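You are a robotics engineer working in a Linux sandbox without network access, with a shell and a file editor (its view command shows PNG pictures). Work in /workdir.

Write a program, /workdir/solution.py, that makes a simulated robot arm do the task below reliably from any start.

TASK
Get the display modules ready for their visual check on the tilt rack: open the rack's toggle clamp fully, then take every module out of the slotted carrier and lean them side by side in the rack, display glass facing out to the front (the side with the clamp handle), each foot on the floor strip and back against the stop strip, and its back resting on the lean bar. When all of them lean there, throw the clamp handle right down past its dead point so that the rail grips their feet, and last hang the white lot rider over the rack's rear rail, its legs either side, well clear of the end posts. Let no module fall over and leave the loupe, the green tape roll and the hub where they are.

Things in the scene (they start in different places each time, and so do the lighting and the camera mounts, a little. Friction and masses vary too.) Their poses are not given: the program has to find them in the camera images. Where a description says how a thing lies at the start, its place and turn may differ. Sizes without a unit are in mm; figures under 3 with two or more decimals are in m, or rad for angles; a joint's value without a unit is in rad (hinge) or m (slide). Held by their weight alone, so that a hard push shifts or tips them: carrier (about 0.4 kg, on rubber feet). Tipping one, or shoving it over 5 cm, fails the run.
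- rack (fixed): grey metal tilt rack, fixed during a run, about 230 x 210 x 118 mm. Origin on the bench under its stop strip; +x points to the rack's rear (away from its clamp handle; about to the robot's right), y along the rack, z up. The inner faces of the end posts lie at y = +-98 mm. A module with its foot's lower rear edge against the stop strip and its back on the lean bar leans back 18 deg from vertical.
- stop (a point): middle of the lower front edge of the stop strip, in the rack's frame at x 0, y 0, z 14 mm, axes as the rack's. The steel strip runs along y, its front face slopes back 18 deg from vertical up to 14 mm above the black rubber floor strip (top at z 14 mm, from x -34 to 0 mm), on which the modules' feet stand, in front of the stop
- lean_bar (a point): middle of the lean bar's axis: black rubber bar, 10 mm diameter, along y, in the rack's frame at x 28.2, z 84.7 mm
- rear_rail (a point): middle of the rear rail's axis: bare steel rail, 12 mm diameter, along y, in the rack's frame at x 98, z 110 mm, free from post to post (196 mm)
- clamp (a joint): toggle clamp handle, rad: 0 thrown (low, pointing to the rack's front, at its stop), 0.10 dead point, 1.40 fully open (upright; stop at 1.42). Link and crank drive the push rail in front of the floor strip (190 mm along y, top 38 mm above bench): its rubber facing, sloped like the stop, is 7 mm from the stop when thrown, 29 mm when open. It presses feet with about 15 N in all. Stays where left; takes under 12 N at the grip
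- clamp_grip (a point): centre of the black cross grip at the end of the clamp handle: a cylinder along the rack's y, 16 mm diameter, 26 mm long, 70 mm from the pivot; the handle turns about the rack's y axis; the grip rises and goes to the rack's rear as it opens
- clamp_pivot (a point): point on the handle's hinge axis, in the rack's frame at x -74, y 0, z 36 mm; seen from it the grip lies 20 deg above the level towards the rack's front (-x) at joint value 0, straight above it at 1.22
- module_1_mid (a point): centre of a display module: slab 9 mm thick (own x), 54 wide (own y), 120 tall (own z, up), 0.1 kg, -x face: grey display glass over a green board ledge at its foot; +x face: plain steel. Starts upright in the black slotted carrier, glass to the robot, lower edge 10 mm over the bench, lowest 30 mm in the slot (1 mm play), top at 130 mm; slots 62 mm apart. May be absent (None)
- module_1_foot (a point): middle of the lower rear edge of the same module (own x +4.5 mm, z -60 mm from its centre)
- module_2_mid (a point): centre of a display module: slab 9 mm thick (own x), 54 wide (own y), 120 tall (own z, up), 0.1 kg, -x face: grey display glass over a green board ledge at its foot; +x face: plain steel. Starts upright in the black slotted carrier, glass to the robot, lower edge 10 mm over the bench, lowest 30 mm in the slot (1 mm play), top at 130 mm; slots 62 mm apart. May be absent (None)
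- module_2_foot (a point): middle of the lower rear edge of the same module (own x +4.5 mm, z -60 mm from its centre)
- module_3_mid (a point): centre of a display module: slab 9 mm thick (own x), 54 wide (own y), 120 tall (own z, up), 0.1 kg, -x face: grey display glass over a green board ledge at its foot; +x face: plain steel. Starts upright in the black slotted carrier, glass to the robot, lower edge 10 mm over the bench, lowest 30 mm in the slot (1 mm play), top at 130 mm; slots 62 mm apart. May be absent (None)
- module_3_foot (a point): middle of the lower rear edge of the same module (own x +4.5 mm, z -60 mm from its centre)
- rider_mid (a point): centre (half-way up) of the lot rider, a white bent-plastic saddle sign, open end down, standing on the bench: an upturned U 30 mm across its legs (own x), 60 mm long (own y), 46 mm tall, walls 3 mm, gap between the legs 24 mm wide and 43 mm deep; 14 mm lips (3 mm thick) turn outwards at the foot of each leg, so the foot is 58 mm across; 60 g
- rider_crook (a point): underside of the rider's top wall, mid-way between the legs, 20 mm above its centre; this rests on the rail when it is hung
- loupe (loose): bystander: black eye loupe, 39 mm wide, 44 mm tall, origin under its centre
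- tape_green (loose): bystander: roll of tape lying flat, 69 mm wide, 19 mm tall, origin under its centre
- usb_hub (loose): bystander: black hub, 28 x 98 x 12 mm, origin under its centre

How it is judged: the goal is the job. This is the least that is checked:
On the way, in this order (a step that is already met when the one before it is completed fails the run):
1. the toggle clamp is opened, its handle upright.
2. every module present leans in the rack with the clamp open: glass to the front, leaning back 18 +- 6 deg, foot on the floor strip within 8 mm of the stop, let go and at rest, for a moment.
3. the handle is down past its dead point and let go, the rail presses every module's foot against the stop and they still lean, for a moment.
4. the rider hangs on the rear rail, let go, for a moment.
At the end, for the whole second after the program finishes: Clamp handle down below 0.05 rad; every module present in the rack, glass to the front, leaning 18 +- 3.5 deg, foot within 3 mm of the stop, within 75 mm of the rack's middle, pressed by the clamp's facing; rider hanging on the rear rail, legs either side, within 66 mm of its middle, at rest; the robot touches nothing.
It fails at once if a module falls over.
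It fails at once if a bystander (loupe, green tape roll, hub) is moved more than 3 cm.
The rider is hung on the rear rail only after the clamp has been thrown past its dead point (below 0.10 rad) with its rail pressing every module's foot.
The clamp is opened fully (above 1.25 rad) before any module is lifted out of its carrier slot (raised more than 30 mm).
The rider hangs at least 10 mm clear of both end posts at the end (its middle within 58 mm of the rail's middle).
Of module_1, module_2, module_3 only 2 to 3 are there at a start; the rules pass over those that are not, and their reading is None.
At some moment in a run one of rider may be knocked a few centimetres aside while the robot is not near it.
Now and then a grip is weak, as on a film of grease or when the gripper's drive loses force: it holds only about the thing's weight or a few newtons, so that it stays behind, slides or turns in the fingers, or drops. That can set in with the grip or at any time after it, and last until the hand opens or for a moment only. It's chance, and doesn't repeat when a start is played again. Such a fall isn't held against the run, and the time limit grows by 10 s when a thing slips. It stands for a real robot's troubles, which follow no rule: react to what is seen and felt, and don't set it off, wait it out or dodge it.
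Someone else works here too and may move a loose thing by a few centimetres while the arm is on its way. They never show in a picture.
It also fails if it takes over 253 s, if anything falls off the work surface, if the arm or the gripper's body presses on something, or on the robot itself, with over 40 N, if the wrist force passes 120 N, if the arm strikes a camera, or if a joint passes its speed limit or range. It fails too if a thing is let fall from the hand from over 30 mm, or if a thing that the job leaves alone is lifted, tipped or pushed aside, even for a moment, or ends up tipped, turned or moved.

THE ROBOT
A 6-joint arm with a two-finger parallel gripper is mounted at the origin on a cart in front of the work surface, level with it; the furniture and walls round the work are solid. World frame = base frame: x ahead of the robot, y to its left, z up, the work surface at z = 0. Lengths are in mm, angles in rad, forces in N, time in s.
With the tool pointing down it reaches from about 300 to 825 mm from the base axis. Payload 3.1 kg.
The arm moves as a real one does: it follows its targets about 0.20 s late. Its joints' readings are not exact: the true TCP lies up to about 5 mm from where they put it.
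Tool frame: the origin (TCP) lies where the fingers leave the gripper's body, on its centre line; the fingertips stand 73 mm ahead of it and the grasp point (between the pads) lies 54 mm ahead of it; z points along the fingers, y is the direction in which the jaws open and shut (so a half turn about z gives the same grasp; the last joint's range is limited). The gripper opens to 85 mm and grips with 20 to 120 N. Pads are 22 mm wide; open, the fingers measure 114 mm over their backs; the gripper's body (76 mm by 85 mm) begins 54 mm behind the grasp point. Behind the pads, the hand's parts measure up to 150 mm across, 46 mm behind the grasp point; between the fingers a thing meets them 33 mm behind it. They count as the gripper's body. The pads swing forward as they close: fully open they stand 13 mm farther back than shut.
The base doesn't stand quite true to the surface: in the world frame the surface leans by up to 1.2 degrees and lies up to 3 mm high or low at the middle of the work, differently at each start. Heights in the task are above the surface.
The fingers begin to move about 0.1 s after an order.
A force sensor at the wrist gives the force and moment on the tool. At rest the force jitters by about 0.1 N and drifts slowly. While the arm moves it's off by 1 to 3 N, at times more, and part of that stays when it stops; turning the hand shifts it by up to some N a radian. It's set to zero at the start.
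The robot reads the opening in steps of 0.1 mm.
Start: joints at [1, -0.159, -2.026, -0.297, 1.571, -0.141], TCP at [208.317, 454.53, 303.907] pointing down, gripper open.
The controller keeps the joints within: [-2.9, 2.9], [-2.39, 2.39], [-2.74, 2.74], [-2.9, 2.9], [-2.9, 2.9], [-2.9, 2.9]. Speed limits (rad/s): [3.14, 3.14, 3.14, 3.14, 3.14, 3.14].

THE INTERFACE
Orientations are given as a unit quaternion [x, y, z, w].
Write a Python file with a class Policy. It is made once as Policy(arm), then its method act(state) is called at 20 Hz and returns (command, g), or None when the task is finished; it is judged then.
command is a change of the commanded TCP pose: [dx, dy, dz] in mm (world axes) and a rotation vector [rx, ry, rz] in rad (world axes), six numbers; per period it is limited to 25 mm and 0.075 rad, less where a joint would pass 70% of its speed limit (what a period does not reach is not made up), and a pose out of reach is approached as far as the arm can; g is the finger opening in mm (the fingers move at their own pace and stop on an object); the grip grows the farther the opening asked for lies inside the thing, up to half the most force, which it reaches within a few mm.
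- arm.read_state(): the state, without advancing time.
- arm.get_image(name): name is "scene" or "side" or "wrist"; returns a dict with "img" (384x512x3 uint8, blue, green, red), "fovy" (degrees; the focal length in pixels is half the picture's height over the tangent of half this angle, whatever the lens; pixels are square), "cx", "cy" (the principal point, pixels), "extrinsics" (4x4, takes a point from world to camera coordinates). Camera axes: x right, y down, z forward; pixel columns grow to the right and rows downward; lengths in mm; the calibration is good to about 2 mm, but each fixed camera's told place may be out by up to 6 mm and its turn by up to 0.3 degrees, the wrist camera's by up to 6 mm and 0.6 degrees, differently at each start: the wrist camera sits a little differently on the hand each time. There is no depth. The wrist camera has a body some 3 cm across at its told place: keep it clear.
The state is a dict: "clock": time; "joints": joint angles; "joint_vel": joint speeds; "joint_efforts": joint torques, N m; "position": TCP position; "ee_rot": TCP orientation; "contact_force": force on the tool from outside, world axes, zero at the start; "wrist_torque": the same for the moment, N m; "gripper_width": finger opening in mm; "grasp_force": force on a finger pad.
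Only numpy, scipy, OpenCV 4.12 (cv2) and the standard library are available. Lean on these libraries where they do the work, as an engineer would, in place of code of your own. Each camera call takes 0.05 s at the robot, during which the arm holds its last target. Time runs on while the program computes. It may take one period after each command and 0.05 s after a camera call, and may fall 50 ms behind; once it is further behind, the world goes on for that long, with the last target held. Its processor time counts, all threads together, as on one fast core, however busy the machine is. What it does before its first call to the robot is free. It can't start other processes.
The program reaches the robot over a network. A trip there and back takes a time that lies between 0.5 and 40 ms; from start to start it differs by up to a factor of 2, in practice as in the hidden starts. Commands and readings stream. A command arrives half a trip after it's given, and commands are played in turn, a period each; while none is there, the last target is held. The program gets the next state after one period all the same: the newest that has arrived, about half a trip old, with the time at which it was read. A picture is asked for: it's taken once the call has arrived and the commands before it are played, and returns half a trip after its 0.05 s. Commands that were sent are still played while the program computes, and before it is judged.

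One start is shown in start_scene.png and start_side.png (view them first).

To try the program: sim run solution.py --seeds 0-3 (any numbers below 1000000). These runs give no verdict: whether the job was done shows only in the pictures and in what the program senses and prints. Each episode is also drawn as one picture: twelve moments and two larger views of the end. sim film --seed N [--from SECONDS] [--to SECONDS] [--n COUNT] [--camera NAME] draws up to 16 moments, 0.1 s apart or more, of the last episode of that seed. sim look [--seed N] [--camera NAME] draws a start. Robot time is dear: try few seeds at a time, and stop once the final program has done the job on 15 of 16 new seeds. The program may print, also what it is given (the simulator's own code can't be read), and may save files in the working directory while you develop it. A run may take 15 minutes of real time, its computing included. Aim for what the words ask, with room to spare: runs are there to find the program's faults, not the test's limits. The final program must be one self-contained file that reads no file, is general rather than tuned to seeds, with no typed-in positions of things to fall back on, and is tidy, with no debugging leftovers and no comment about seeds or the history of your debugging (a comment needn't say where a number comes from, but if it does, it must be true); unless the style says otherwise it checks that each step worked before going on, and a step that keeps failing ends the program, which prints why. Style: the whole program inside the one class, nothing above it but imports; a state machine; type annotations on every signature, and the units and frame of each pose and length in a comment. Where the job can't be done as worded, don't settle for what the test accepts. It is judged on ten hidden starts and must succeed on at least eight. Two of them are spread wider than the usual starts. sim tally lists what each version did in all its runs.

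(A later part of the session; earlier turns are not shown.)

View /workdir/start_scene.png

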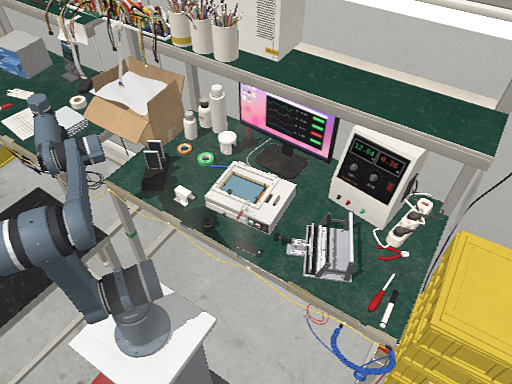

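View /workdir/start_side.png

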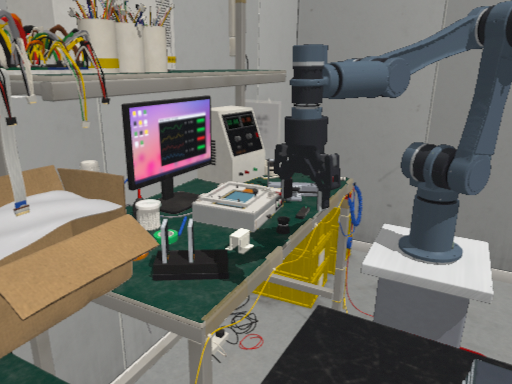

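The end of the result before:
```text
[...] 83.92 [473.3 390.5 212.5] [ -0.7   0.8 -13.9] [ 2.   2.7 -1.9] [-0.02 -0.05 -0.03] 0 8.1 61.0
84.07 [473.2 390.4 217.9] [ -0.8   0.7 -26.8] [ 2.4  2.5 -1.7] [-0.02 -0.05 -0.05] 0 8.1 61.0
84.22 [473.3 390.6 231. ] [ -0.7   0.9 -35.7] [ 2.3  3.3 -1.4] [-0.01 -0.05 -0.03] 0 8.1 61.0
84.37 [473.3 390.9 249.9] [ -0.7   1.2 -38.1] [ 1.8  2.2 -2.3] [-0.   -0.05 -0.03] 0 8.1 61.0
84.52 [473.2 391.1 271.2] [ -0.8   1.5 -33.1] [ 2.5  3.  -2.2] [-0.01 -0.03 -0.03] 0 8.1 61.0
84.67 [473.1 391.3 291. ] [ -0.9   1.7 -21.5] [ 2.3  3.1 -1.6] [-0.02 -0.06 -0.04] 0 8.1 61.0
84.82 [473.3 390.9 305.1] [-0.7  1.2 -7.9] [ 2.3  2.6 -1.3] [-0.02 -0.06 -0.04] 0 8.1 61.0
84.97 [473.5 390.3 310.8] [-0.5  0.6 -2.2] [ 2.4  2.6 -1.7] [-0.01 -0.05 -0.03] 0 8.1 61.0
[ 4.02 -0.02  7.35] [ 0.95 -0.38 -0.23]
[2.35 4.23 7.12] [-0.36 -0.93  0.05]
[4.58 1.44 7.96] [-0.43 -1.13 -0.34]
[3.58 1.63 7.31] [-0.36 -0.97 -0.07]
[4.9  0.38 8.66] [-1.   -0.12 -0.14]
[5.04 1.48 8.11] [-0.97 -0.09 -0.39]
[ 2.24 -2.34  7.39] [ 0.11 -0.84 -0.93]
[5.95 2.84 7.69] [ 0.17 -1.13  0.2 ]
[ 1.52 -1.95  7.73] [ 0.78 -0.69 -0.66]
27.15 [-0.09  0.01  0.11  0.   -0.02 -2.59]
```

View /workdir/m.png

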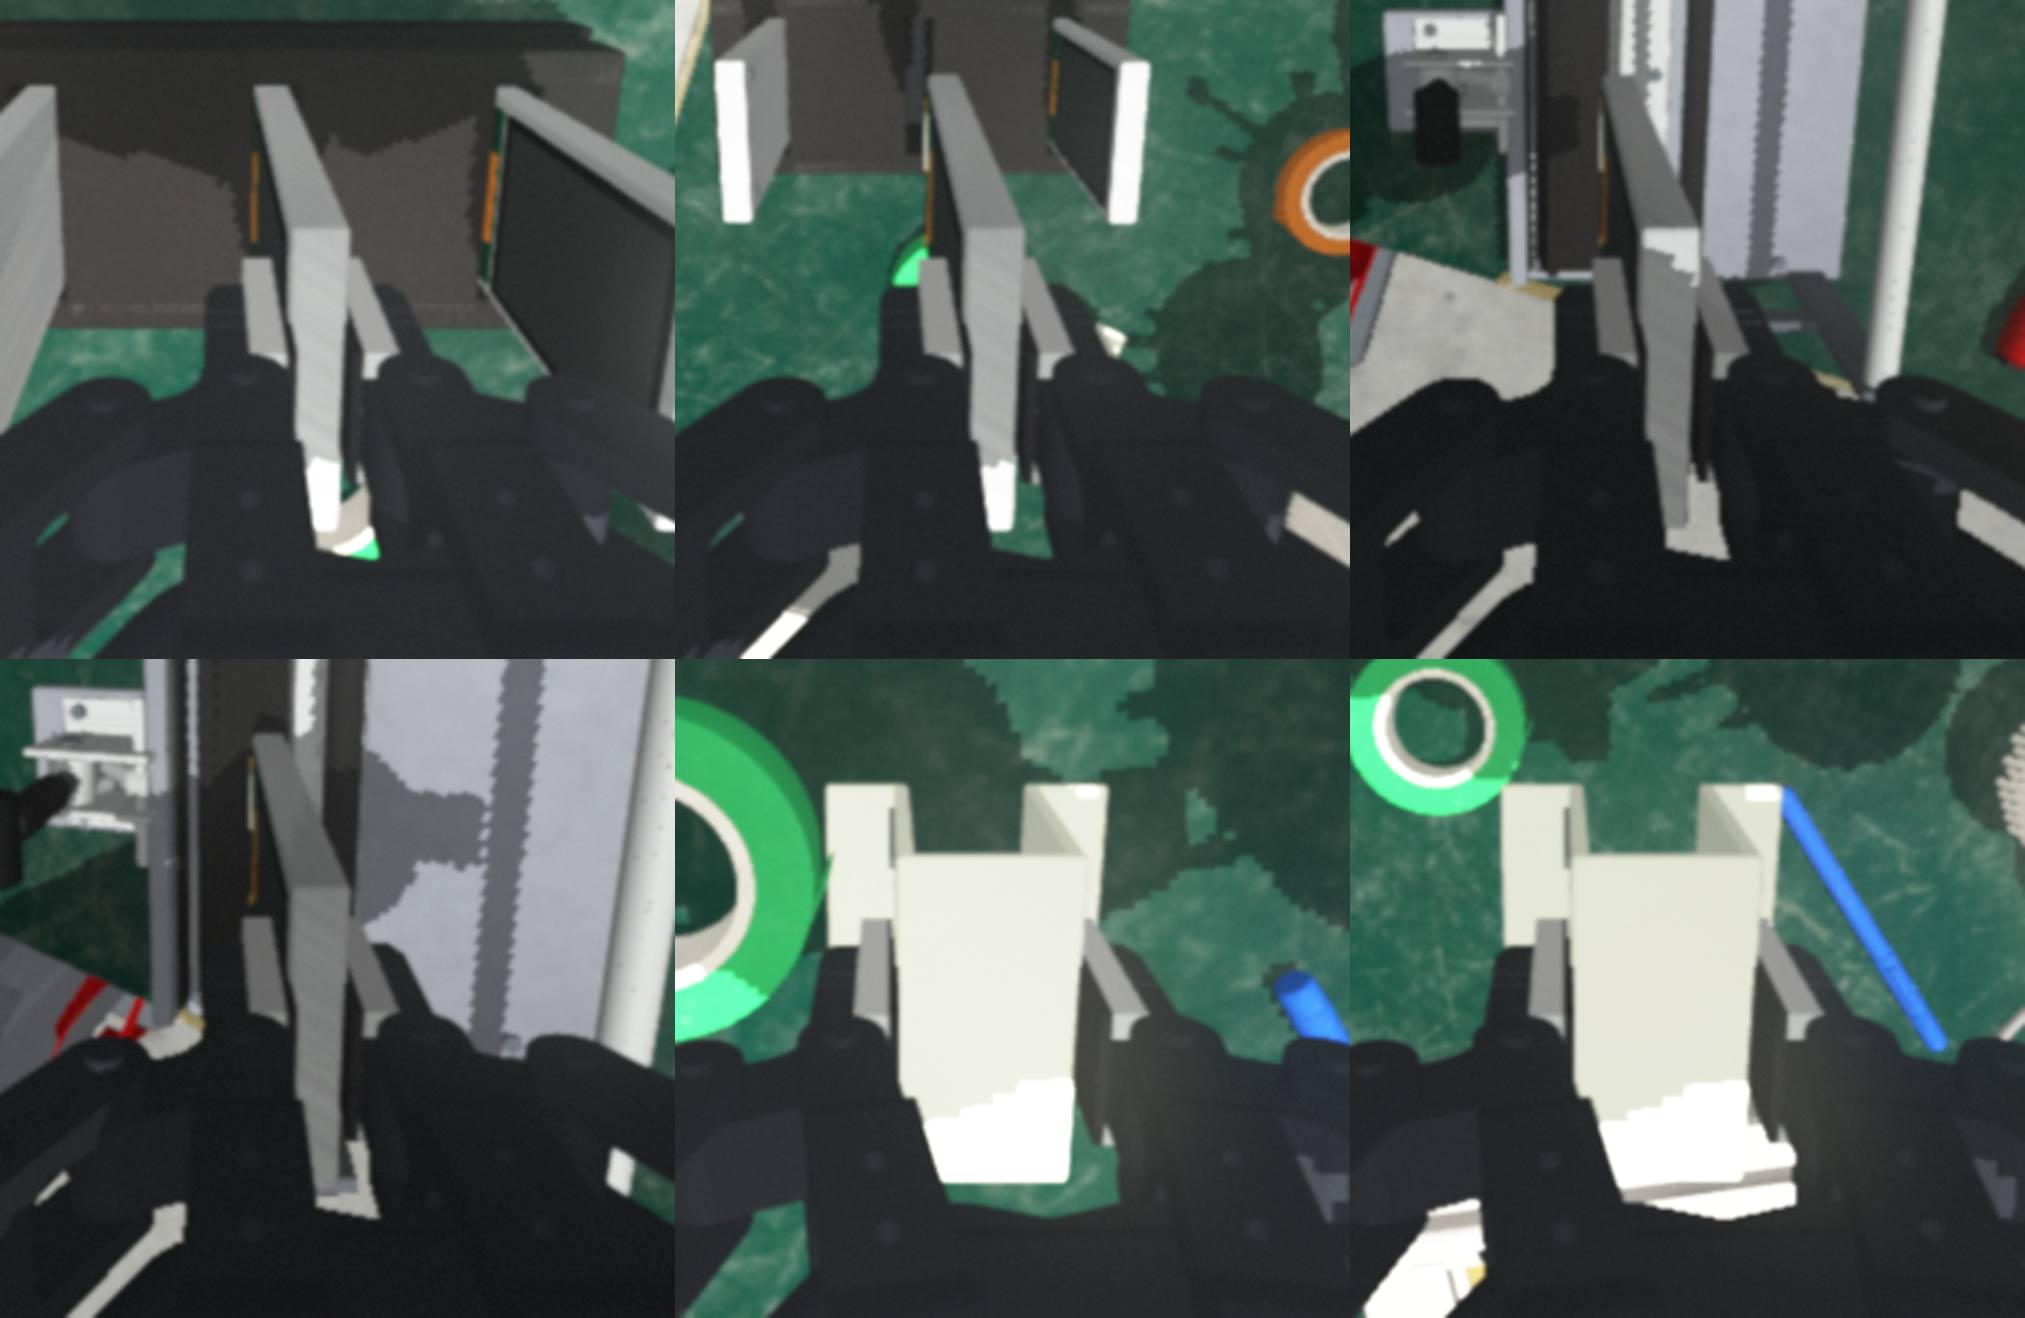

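```bash
cd /workdir; python3 -c "
from off import *
p,V,S,_=load(0)
mont([cv2.resize(V[i].image[0:250,130:400],None,fx=2.5,fy=2.5,interpolation=cv2.INTER_CUBIC) for i in (27,28,35,36,34,49)],3)
"
```

View /workdir/m.png

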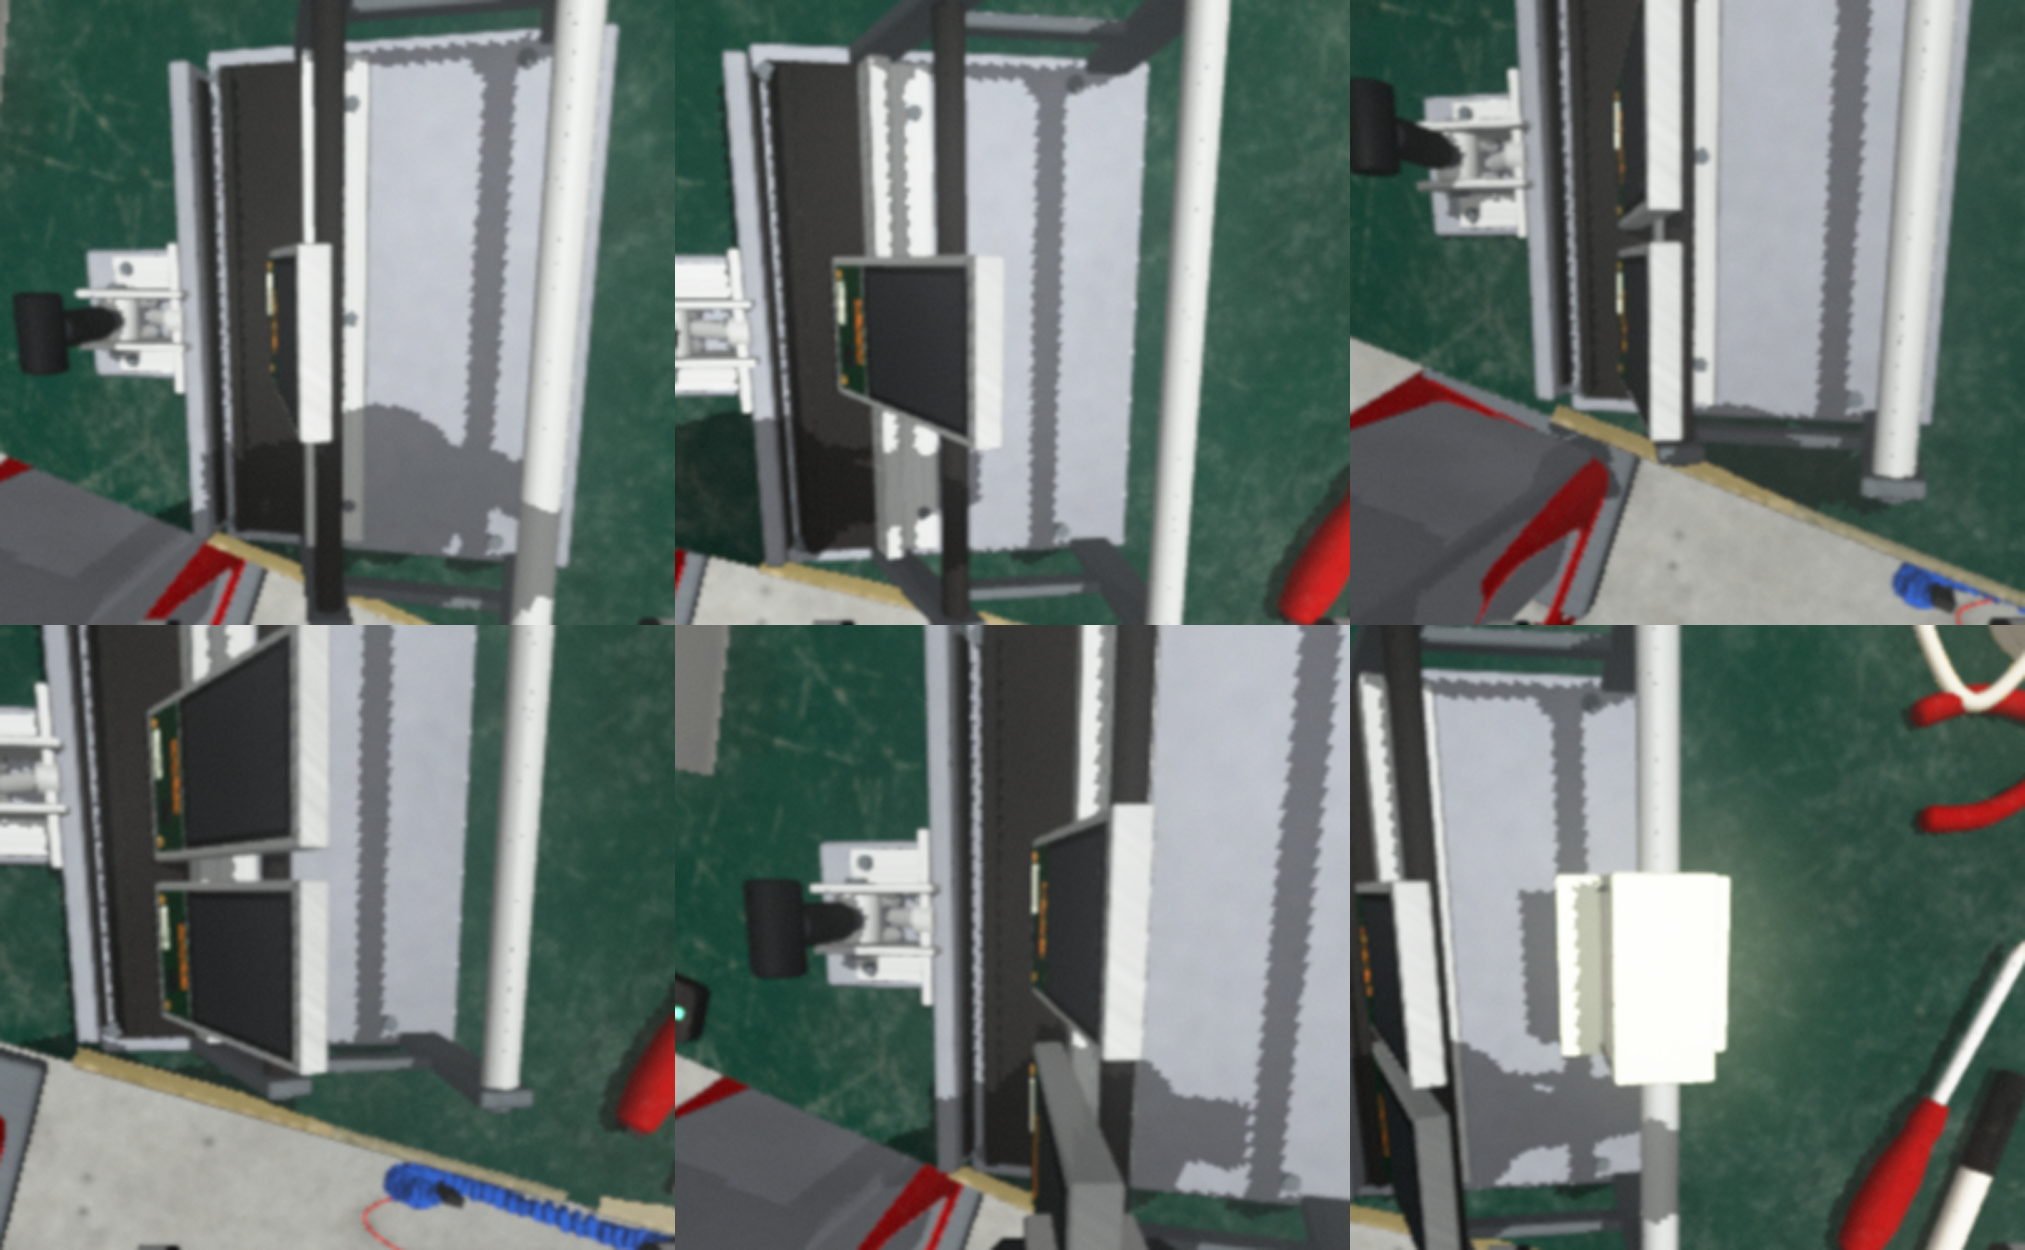

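```bash
cd /workdir; python3 - <<'E'
s=open('solution.py').read()
a=s.index("    def run(self)");b=s.index("    def say(")
s=s[:a]+'''    def run(self) -> Steps:
        states: dict[str, Callable[[], Policy.Steps]] = {
            "survey": self.survey,
            "open clamp": self.open_clamp,
            "pick module": self.pick_module,
            "lean module": self.lean_module,
            "check module": self.check_module,
            "seek module": self.seek_module,
            "throw clamp": self.throw_clamp,
            "pick rider": self.pick_rider,
            "hang rider": self.hang_rider,
            "check rider": self.check_rider,
        }
        recovery = {"pick module": "seek module", "lean module": "seek module",
                    "pick rider": "pick rider", "hang rider": "check rider"}
        self.goal = self.sent = self.measured_world()
        name = "survey"
        try:
            while name != "done":
                self.say(name)
                try:
                    name = yield from states[name]()
                except self.Mishap as why:
                    yield from self.back_off()
                    self.setback(name, str(why))
                    name = recovery.get(name, name)
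            self.say("done")
        except self.Abort as why:
            self.say(f"giving up in state '{name}': {why}")

'''+s[b:]
s=s.replace('''    @dataclass
''','''    class Mishap(Exception):
        """A grip was lost or the hand met something; the step may be tried again."""

    @dataclass
''')
s=s.replace('''        self.tries: dict''','''        self.hold = np.eye(4)
        self.held_width = 0.0
        self.module = np.eye(4)
        self.lost_at = np.eye(4)
        self.stops = 0
        self.tries: dict''')
a=s.index("    def open_clamp(");b=s.index("    # ------------------------------------------------------------------ motion")
s=s[:a]+'''    def open_clamp(self) -> Steps:
        felt = yield from self.swing_handle(1.46)
        if self.handle < (1.30 if felt else 1.35):
            self.setback("open clamp", f"the handle only got up to {self.handle:.2f} rad")
            return "open clamp"
        return self.next_module()

    def next_module(self) -> str:
        if not self.waiting:
            return "throw clamp"
        self.module = self.waiting.pop(0)
        self.tries.clear()
        return "pick module"

    def pick_module(self) -> Steps:
        edges = self.module_edges()
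        if self.module[2, 2] > 0.99:
            view = yield from self.look(self.module, 215, np.pi / 2)
            self.module = self.refind_module(view)
        yield from self.take(edges, self.module, self.MODULE_DEPTH, 9.0, 32.0)
        lifted = self.target() @ self.pose((0, 0, -30))
        yield from self.move(lifted, speed=70)
        self.require_firm_grip()
        lifted[2, 3] = self.TRAVEL_Z
        yield from self.move(lifted, speed=200)
        return "lean module"

    def seat(self) -> np.ndarray:
        return self.rack @ self.pose((0, self.places[self.placed], self.FLOOR_Z))

    def lean_module(self) -> Steps:
        def hand(ahead: float, up: float, lean: float) -> np.ndarray:
            foot = self.seat() @ self.pose((up * np.tan(self.LEAN) - ahead, 0, up), pitch=lean)
            return foot @ self.pose((-4.5, 0, 120)) @ self.hold

        lean = self.LEAN - 0.02
        yield from self.move(hand(44, 135, 0.0))
        yield from self.measure_hold(self.held_module_edges())
        yield from self.move(hand(8, 40, lean), speed=130, guard=10)
        yield from self.measure_hold(self.held_module_edges())
        yield from self.move(hand(2.5, 7, lean), speed=50, guard=8)
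        yield from self.wait(0.4)
        hit = yield from self.probe(11.0)
        foot = np.linalg.inv(self.seat()) @ self.measured() @ np.linalg.inv(self.hold) @ (4.5, 0, -120, 1)
        self.dbg('floor', hit, foot)
        yield from self.grip(28.0)
        yield from self.move(self.target() @ self.pose((0, 0, -45)), speed=100)
        return "check module"

    def leaning_module(self) -> Steps:
        top = self.seat() @ self.pose(pitch=self.LEAN) @ self.pose((-4.5, 0, 120))
        views = []
        for roll in (0.25, -0.15):
            views.append((yield from self.look(self.seat() @ self.pose((25, 0, 90)), 240, np.pi / 2, roll)))
        edges = np.vstack([self.module_edges(), self.glass_edges()])
        fits = [self.fit(edges, top @ self.pose((0, y, 0)), views, (3, 5, 3, 0.02, 0.05, 0.05), (8, 4, 3))
                for y in (0, -10, 10)]
        self.dbg('leaning', *[(np.linalg.inv(top) @ f[0], f[1]) for f in fits[:1]])
        seen, support = max(fits, key=lambda fit: fit[1])
        return seen if support > 0.5 else None

    def check_module(self) -> Steps:
        top = yield from self.leaning_module()
        if top is None:
            self.lost_at = self.seat()
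            return "seek module"
        in_seat = np.linalg.inv(self.seat()) @ top
        foot, lean = in_seat @ (4.5, 0, -120, 1), np.arcsin(in_seat[0, 2])
        self.dbg('foot', foot, np.degrees(lean))
        if foot[0] < -5 or abs(foot[1]) > 3.5 or foot[2] > 5 or abs(lean - self.LEAN) > np.radians(4):
            self.setback("check module", f"the module's foot is {foot[:3].round(1)} mm off its seat")
            self.module = top
            return "pick module"
        self.placed += 1
        return self.next_module()

    def seek_module(self) -> Steps:
        if np.linalg.norm((self.lost_at - self.seat())[:2, 3]) < 120:
            top = yield from self.leaning_module()
            if top is not None:
                self.module = top
                return "check module"
        elif np.linalg.norm((self.lost_at - self.module)[:2, 3]) < 40:
            return "pick module"
        for yaw in (0.0, 1.0):
            yield from self.look(self.pose((*self.lost_at[:2, 3], 0)), 400, yaw)
        raise self.Abort("a module was lost")

    def throw_clamp(self) -> Steps:
        felt = yield from self.swing_handle(-0.05)
        if self.handle > (0.075 if felt else 0.04):
            self.setback("throw clamp", f"the handle only got down to {self.handle:.2f} rad")
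            return "throw clamp"
        return "pick rider"

    def pick_rider(self) -> Steps:
        views = []
        for yaw in (0.4, 1.1):
            views.append((yield from self.look(self.pose(self.rider[:3, 3]), 260, yaw)))
        rider = self.find_rider(views)
        self.rider = self.pose(rider[:3, 3], (self.yaw_of(rider) + 2.6) % np.pi - 2.6)
        yield from self.take(self.rider_edges(), self.rider, self.RIDER_DEPTH, 30.0, 44.0)
        self.require_firm_grip()
        yield from self.move(self.target() @ self.pose((0, 0, -165)), speed=200)
        return "hang rider"

    def hang_rider(self) -> Steps:
        def hand(up: float) -> np.ndarray:
            return self.rack @ self.pose(self.RAIL + (0, 0, 9 + up)) @ self.hold

        yield from self.move(hand(80))
        yield from self.measure_hold(self.rider_edges())
        yield from self.move(hand(6), speed=70, guard=8)
        yield from self.wait(0.4)
        hit = yield from self.probe(11.0)
        self.dbg('rail', hit, (np.linalg.inv(hand(0)) @ self.measured())[:3, 3])
        yield from self.grip(46.0)
        yield from self.move(self.target() @ self.pose((0, 0, -45)), speed=100)
        return "check rider"

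    def check_rider(self) -> Steps:
        hung = self.rack @ self.pose(self.RAIL + (0, 0, 9))
        views = []
        for roll in (0.2, -0.15):
            views.append((yield from self.look(hung, 240, np.pi / 2, roll)))
        fits = [self.fit(self.rider_edges(), hung @ self.pose((0, y, 0)), views, (4, 8, 4, 0.02, 0.15, 0.05), (8, 4, 3))
                for y in (0, -15, 15)]
        seen, support = max(fits, key=lambda fit: fit[1])
        offset = (np.linalg.inv(hung) @ seen)[:3, 3]
        self.dbg('hung', np.linalg.inv(hung) @ seen, support)
        if support > 0.45 and np.all(np.abs(offset) < (10, 45, 8)):
            return "done"
        self.setback("check rider", "the rider does not hang on the rail")
        self.rider = self.pose((*self.lost_at[:2, 3], 46))
        return "pick rider"

    # ------------------------------------------------------------------ skills

    def grip_centre(self, angle: float) -> np.ndarray:
        return self.pose(self.PIVOT, pitch=angle + np.radians(20)) @ self.pose((-70, 0, 0))

    def swing_handle(self, end: float) -> Steps:
        def hand(angle: float, back: float = 0.0) -> np.ndarray:
            grip = self.pose(self.grip_centre(angle)[:3, 3], pitch=0.76 * angle - 0.52, roll=np.pi)
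            return self.rack @ grip @ self.pose((0, 0, -57 - back))

        start = angle = self.handle
        self.opening = 48.0
        yield from self.move(hand(start, 75))
        yield from self.move(hand(start), speed=90, guard=12)
        yield from self.wait(0.3)
        felt = False
        if (yield from self.close_on(26.0)):
            pushes = []
            for share in self.ramp(1.2 + 2.2 * abs(end - start)):
                angle = start + share * (end - start)
                self.aim(hand(angle))
                yield
                pushes.append(self.force(2))
                if self.reading["gripper_width"] < 20 or np.linalg.norm(pushes[-1] - pushes[0]) > 45:
                    break
            else:
                yield from self.wait(0.4)
                felt = self.reading["gripper_width"] > 22
        loaded = self.force(3)
        yield from self.grip(48.0)
        resisted = (self.force(2) - loaded) @ (self.rack @ self.grip_centre(end))[:3, 2] * np.sign(end - start)
        self.dbg('swing', felt, resisted, loaded - self.force(2))
        yield from self.move(hand(angle, 70), speed=150)
        views = []
        for pitch in ((-0.55, 0.0) if end < start else (0.25, -0.3)):
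            views.append((yield from self.look(self.rack @ self.pose((-95, 0, 70)), 260, 0.0, pitch=pitch)))
        self.handle = self.handle_angle(views)
        return felt and resisted > 3

    def take(self, edges: np.ndarray, top: np.ndarray, depth: float, width: float, opening: float) -> Steps:
        self.hold = self.pose((0, 0, self.TIP - depth), np.pi / 2, roll=np.pi)
        for _ in range(3):
            yield from self.move(top @ self.hold @ self.pose((-12, 0, -depth - 35)))
            view = yield from self.snap()
            seen, support = self.fit(edges, top, [view], (5, 5, 0, 0, 0, 0.1), (10, 5, 3))
            moved = np.linalg.norm((seen - top)[:3, 3])
            self.dbg('hover', np.linalg.inv(top) @ seen, support)
            if support < 0.45:
                raise self.Mishap("the thing is no longer under the hand")
            top = seen
            if moved < 4:
                break
        self.opening = opening
        yield from self.move(top @ self.hold @ self.pose((0, 0, -depth - 12)), speed=70)
        yield from self.move(top @ self.hold, speed=60, guard=6)
        yield from self.wait(0.3)
        if not (yield from self.close_on(width)):
            raise self.Mishap("the fingers got no firm grip")
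        self.held_width = width
        start = self.target()
        for lift in np.cumsum(np.linspace(0.2, 0.9, 18)):
            self.aim(start @ self.pose((0, 0, -lift)))
            yield
        if self.reading["grasp_force"] < self.FIRM:
            yield from self.move(start, speed=40)
            raise self.Mishap("the grip went weak")

    def require_firm_grip(self) -> None:
        self.dbg('firm', self.reading["grasp_force"], self.reading["gripper_width"])

    def close_on(self, width: float) -> Steps:
        for _ in range(3):
            yield from self.grip(0.0)
            if abs(self.reading["gripper_width"] - width) > 4:
                return False
            if self.reading["grasp_force"] > self.FIRM:
                return True
            self.say("the grip is weak; gripping again")
            yield from self.grip(width + 12)
        return False

    def measure_hold(self, edges: np.ndarray) -> Steps:
        view = yield from self.snap()
        view.clear[3:-3, 3:-3] = 1
        tcp = self.measured()
        freedom, pads = (1, 3, 5, 0.08, 0.005, 0.005), self.pose((0, 0, 58))
        expected = tcp @ np.linalg.inv(self.hold)
        seen, support = self.fit(edges, expected, [view], freedom, (4, 3))
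        self.dbg('hold', np.linalg.inv(expected) @ seen, support, self.reading['grasp_force'])
        if support < 0.6:
            guesses = [tcp @ pads @ self.pose((0, 0, slide), pitch=turn) @ np.linalg.inv(self.hold @ pads)
                       for slide in (0, 7, 14, 21) for turn in (-0.3, -0.15, 0, 0.15, 0.3)]
            other, better = max((self.fit(edges, guess, [view], freedom, (8, 4, 3)) for guess in guesses),
                                key=lambda fit: fit[1])
            self.dbg('hold2', np.linalg.inv(expected) @ other, better)
            if better > support + 0.1:
                seen, support = other, better
        change = np.linalg.inv(expected) @ seen
        if support > 0.45 and (np.linalg.norm(change[1:3, 3]) > 3 or abs(change[2, 1]) > 0.025):
            self.say("the thing has shifted in the fingers; allowing for it")
            shift = self.pose((0, *change[1:3, 3]), roll=np.arcsin(change[2, 1]))
            self.hold = np.linalg.inv(shift) @ self.hold

    def back_off(self) -> Steps:
        self.lost_at = self.measured()
        yield from self.wait(0.3)
        yield from self.grip(max(self.opening, self.held_width + 15))
        yield from self.move(self.target() @ self.pose((0, 0, -50)), speed=100)

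'''+s[b:]
a=s.index("    def move(");b=s.index("        shot = self.arm.get_image")
s=s[:a]+'''    def move(self, tcp: np.ndarray, speed: float = 380.0, guard: float = 30.0) -> Steps:
        def numbers(pose: np.ndarray) -> np.ndarray:
            upright = Rotation.from_matrix(pose[:3, :3] * (1, -1, -1))
            return np.r_[pose[:3, 3], upright.as_euler("ZYX")]

        start = numbers(self.target())
        step = numbers(tcp) - start
        length = np.linalg.norm(step[:3])
        seconds = max(np.pi / 2 * length / speed, np.pi / 2 * np.linalg.norm(step[3:]) / 1.3,
                      np.sqrt(length / 200), 0.2)
        rest = self.force()
        for share in self.ramp(seconds):
            if self.reading["gripper_width"] < self.held_width - 5:
                raise self.Mishap("the thing slipped out of the fingers")
            if (rest - self.force(3)) @ step[:3] > guard * length:
                self.aim(self.measured() @ self.pose((0, 0, -3)))
                raise self.Mishap("the hand met something on its way")
            now = start + share * step
            self.aim(self.pose(now[:3], now[3], now[4], now[5] + np.pi))
            yield

    def probe(self, reach: float) -> Steps:
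        start, rest = self.target(), self.force()
        for travel in np.r_[np.arange(0, reach, 0.3), np.full(6, reach)]:
            if (self.force(2) - rest)[2] > 2.0:
                self.aim(self.pose((0, 0, (self.measured() - start)[2, 3])) @ start)
                return True
            self.aim(self.pose((0, 0, -travel)) @ start)
            yield
        return False

    def grip(self, opening: float) -> Steps:
        self.opening, self.held_width = opening, 0.0
        yield from self.wait(0.3)
        for _ in range(30):
            before = self.reading["gripper_width"]
            yield from self.wait(0.1)
            if abs(self.reading["gripper_width"] - before) < 0.25:
                break

    def look(self, spot: np.ndarray, distance: float, yaw: float, roll: float = 0.0, pitch: float = 0.0) -> Steps:
        tcp = spot @ self.pose(yaw=yaw, pitch=pitch, roll=np.pi + roll)
        tcp = tcp @ self.pose((0.1 * distance - 71, 20, 70 - distance))
        front = max((tcp @ (x, y, z, 1))[0] for x, y, z in ((50, -20, -70), (0, 0, -215), (0, 0, 0)))
        tcp[0, 3] -= max(0.0, front + 45 - self.SHELF_X)
        self.opening = self.OPEN
        here = self.target()
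        if np.linalg.norm((tcp - here)[:2, 3]) > 250 and min(here[2, 3], tcp[2, 3]) < 240:
            if here[2, 3] < 240:
                here[2, 3] = 240
                yield from self.move(here)
            tcp[2, 3] = max(tcp[2, 3], 240)
        yield from self.move(tcp)
        return (yield from self.snap())

    def snap(self) -> Steps:
        yield from self.wait(0.45)
'''+s[b:]
s=s.replace('''            self.views.append((yield from self.snap()))
''','''            self.views.append((yield from self.snap()))
            yield from self.wait(0.1)
            self.sent = self.blend(self.sent, self.measured_world(), 1 / len(self.views))
''')
s=s.replace('''    def measured_world(''','''    def blend(self, first: np.ndarray, second: np.ndarray, share: float) -> np.ndarray:
        step = np.linalg.inv(first) @ second
        part = self.pose(share * step[:3, 3])
        part[:3, :3] = (Rotation.from_matrix(step[:3, :3]) ** share).as_matrix()
        return first @ part

    def measured_world(''')
s=s.replace("    TRAVEL_Z = 315.0\n","    TRAVEL_Z = 315.0\n    FIRM = 40.0\n").replace("[36.0, -36.0]","[33.0, -33.0]").replace("SIFT_create(600","SIFT_create(1400")
s=s.replace('''def edge(start: Sequence[float], end: Sequence[float], radius: float = 0.0, step: float = 4.0) -> np.ndarray:''','''def edge(start: Sequence[float], end: Sequence[float], radius: float = 0.0, step: float = 4.0,
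             either: bool = False) -> np.ndarray:''').replace("np.full(count, radius)]","np.tile((radius, either), (count, 1))]")
s=s.replace("edges[:, 6:] *","edges[:, 6:7] *")
s=s.replace('''        visible = self.sample''','''        rise = np.where(edges[:, 7:] > 0, np.abs(rise), rise)
        visible = self.sample''')
s=s.replace('''    def rider_edges(''','''    def glass_edges(self) -> np.ndarray:
        return np.vstack([self.edge((-4.5, 25.5, -95), (-4.5, 25.5, -5), step=6.0)[:, :],
                          self.edge((-4.5, -25.5, -5), (-4.5, -25.5, -95), step=6.0)]) * (1, 1, 1, -1, -1, -1, 1, 1)

    def held_module_edges(self) -> np.ndarray:
        return np.vstack([self.edge((4.5, -10, 0), (4.5, 26, 0), step=3.0),
                          self.edge((-4.5, 26, 0), (-4.5, -2, 0), step=3.0),
                          self.edge((-4.5, 27, -100), (-4.5, 27, -3), step=6.0),
                          self.edge((4.5, 27, -3), (4.5, 27, -115), step=8.0, either=True),
                          self.edge((3, 27, -120), (-3, 27, -120), step=0.8, either=True),
                          self.edge((3, 27, 0), (-3, 27, 0), step=1.0, either=True),
                          self.edge((0.5, -27, 0), (4, -27, 0), step=0.6, either=True)])

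    def rider_edges(''')
s=s.replace("(-15, -30)), 46.0, 4.0)","(-15, -30)), 0.0, 4.0)").replace("(17, 30))), 3.0, 4.0)","(17, 30))), -43.0, 4.0)")
s=s.replace('''    def search(self, edges: np.ndarray, views: list[View], yaws''','''    def search(self, edges: np.ndarray, height: float, views: list[View], yaws''').replace("grid + (0, 0, z))","grid + (0, 0, z + height))").replace("ys[j + pad], 0)","ys[j + pad], height)")
s=s.replace("self.search(self.rack_edges(10.0), views","self.search(self.rack_edges(10.0), 0.0, views").replace("        raised = edges + (0, 0, 130, 0, 0, 0, 0)\n","").replace("self.search(raised, views","self.search(edges, 130.0, views").replace("guess @ self.pose((0, 0, 130)), views","guess, views").replace("self.search(edges, views, np.radians(np.arange(0, 180","self.search(edges, 46.0, views, np.radians(np.arange(0, 180")
s=s.replace('''    def find_rider(''','''    def refind_module(self, view: View) -> np.ndarray:
        edges, near = self.module_edges(), self.module[:2, 3]
        yaws = self.yaw_of(self.module) + np.radians(np.arange(-20, 21, 4))
        guesses = self.search(edges, 130.0, [view], yaws, 4, near - 60, near + 60, 1.5)
        fits = [self.fit(edges, guess, [view], (4, 4, 0, 0, 0, 0.1), (5, 3)) for guess in guesses]
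        self.dbg('refind', *fits)
        tops = [top for top, support in fits if support > 0.65]
        if not tops:
            raise self.Abort("the module is no longer in the carrier")
        top = min(tops, key=lambda top: top[0, 3])
        self.waiting = [top @ np.linalg.inv(self.module) @ other for other in self.waiting]
        return top

    def find_rider(''')
s=s.replace("self.dbg('modules', *[f for f in fits])","self.dbg('modules', *[f for f in fits if f[1] > .6])").replace("self.dbg('riders', *[f for f in fits])","self.dbg('riders', fits[0], [f[1] for f in fits[1:]])").replace("        self.dbg('search', best[tuple(peaks.T)] / len(edges))\n","")
open('solution.py','w').write(s)
E
cat > t1.py <<'E'
from off import *
p,V,S,_=load(0);I=[]
def meas(v):
    p.reading=v.st;v.clear[3:-3,3:-3]=1;return p.measured()
for i,e,d in [(k,p.held_module_edges(),30) for k in (24,25,26,32,33,34)]+[(k,p.rider_edges(),23) for k in (46,47)]:
    ex=meas(V[i])@np.linalg.inv(p.pose((0,0,73-d),np.pi/2,roll=np.pi))
    T,s=p.fit(e,ex,[V[i]],(1,3,5,.08,.005,.005),(4,3));p.dbg(i,np.linalg.inv(ex)@T,s)
    I.append(draw(p,V[i],[(e,T)],3)[420:1100,600:1200])
e=np.vstack([p.module_edges(),p.glass_edges()])
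for ij,y in (((19,20),62),((27,28),0),((35,36),-62)):
    top=p.rack@p.pose((0,y,14),pitch=p.LEAN)@p.pose((-4.5,0,120))
    T,s=p.fit(e,top,[V[i] for i in ij],(3,5,3,.02,.05,.05),(8,4,3));p.dbg(np.linalg.inv(top)@T,s,np.linalg.inv(p.rack)@T@[4.5,0,-120,1])
    if y<1:I.append(draw(p,V[ij[1]],[(e,T)],3)[100:780,400:1000])
mont(I,4)
E
python3 t1.py
```

View /workdir/m.png

```text
     24 <[-0.6 -0.9 -2.5] [ 0.1  0.  -0.1]> 0.80
     25 <[-1.6  1.6  3.9] [-0.1 -0.4 -0.8]> 0.75
     26 <[-0.9 -0.6 -0.7] [-0.  -0.1 -0. ]> 0.65
     32 <[-0.6 -0.3 -2.3] [ 0.2  0.  -0. ]> 0.82
     33 <[-1.7  2.4  4.7] [-0.1 -0.5 -0.8]> 0.77
     34 <[-1.5  1.   3.5] [-0.2 -0.4 -0.2]> 0.66
     46 <[-0.1 -0.5 -0.5] [ 0.   0.1 -0.2]> 0.53
     47 <[-0.1 -0.6 -1. ] [-0.1 -0.1  0. ]> 0.52
     <[  4.3   2.4 -10.9] [-0.1 -2.3 -0.1]> 0.48 [ 5.436 64.132  1.052  1.   ]
     <[ 2.1  0.2 -1.1] [-0.  -2.   0.8]> 0.59 [ 5.812  1.91  11.175  1.   ]
     <[ 2.4  0.8 -2.6] [-0.2 -2.  -4.5]> 0.73 [  5.516 -70.593  10.126   1.   ]
```

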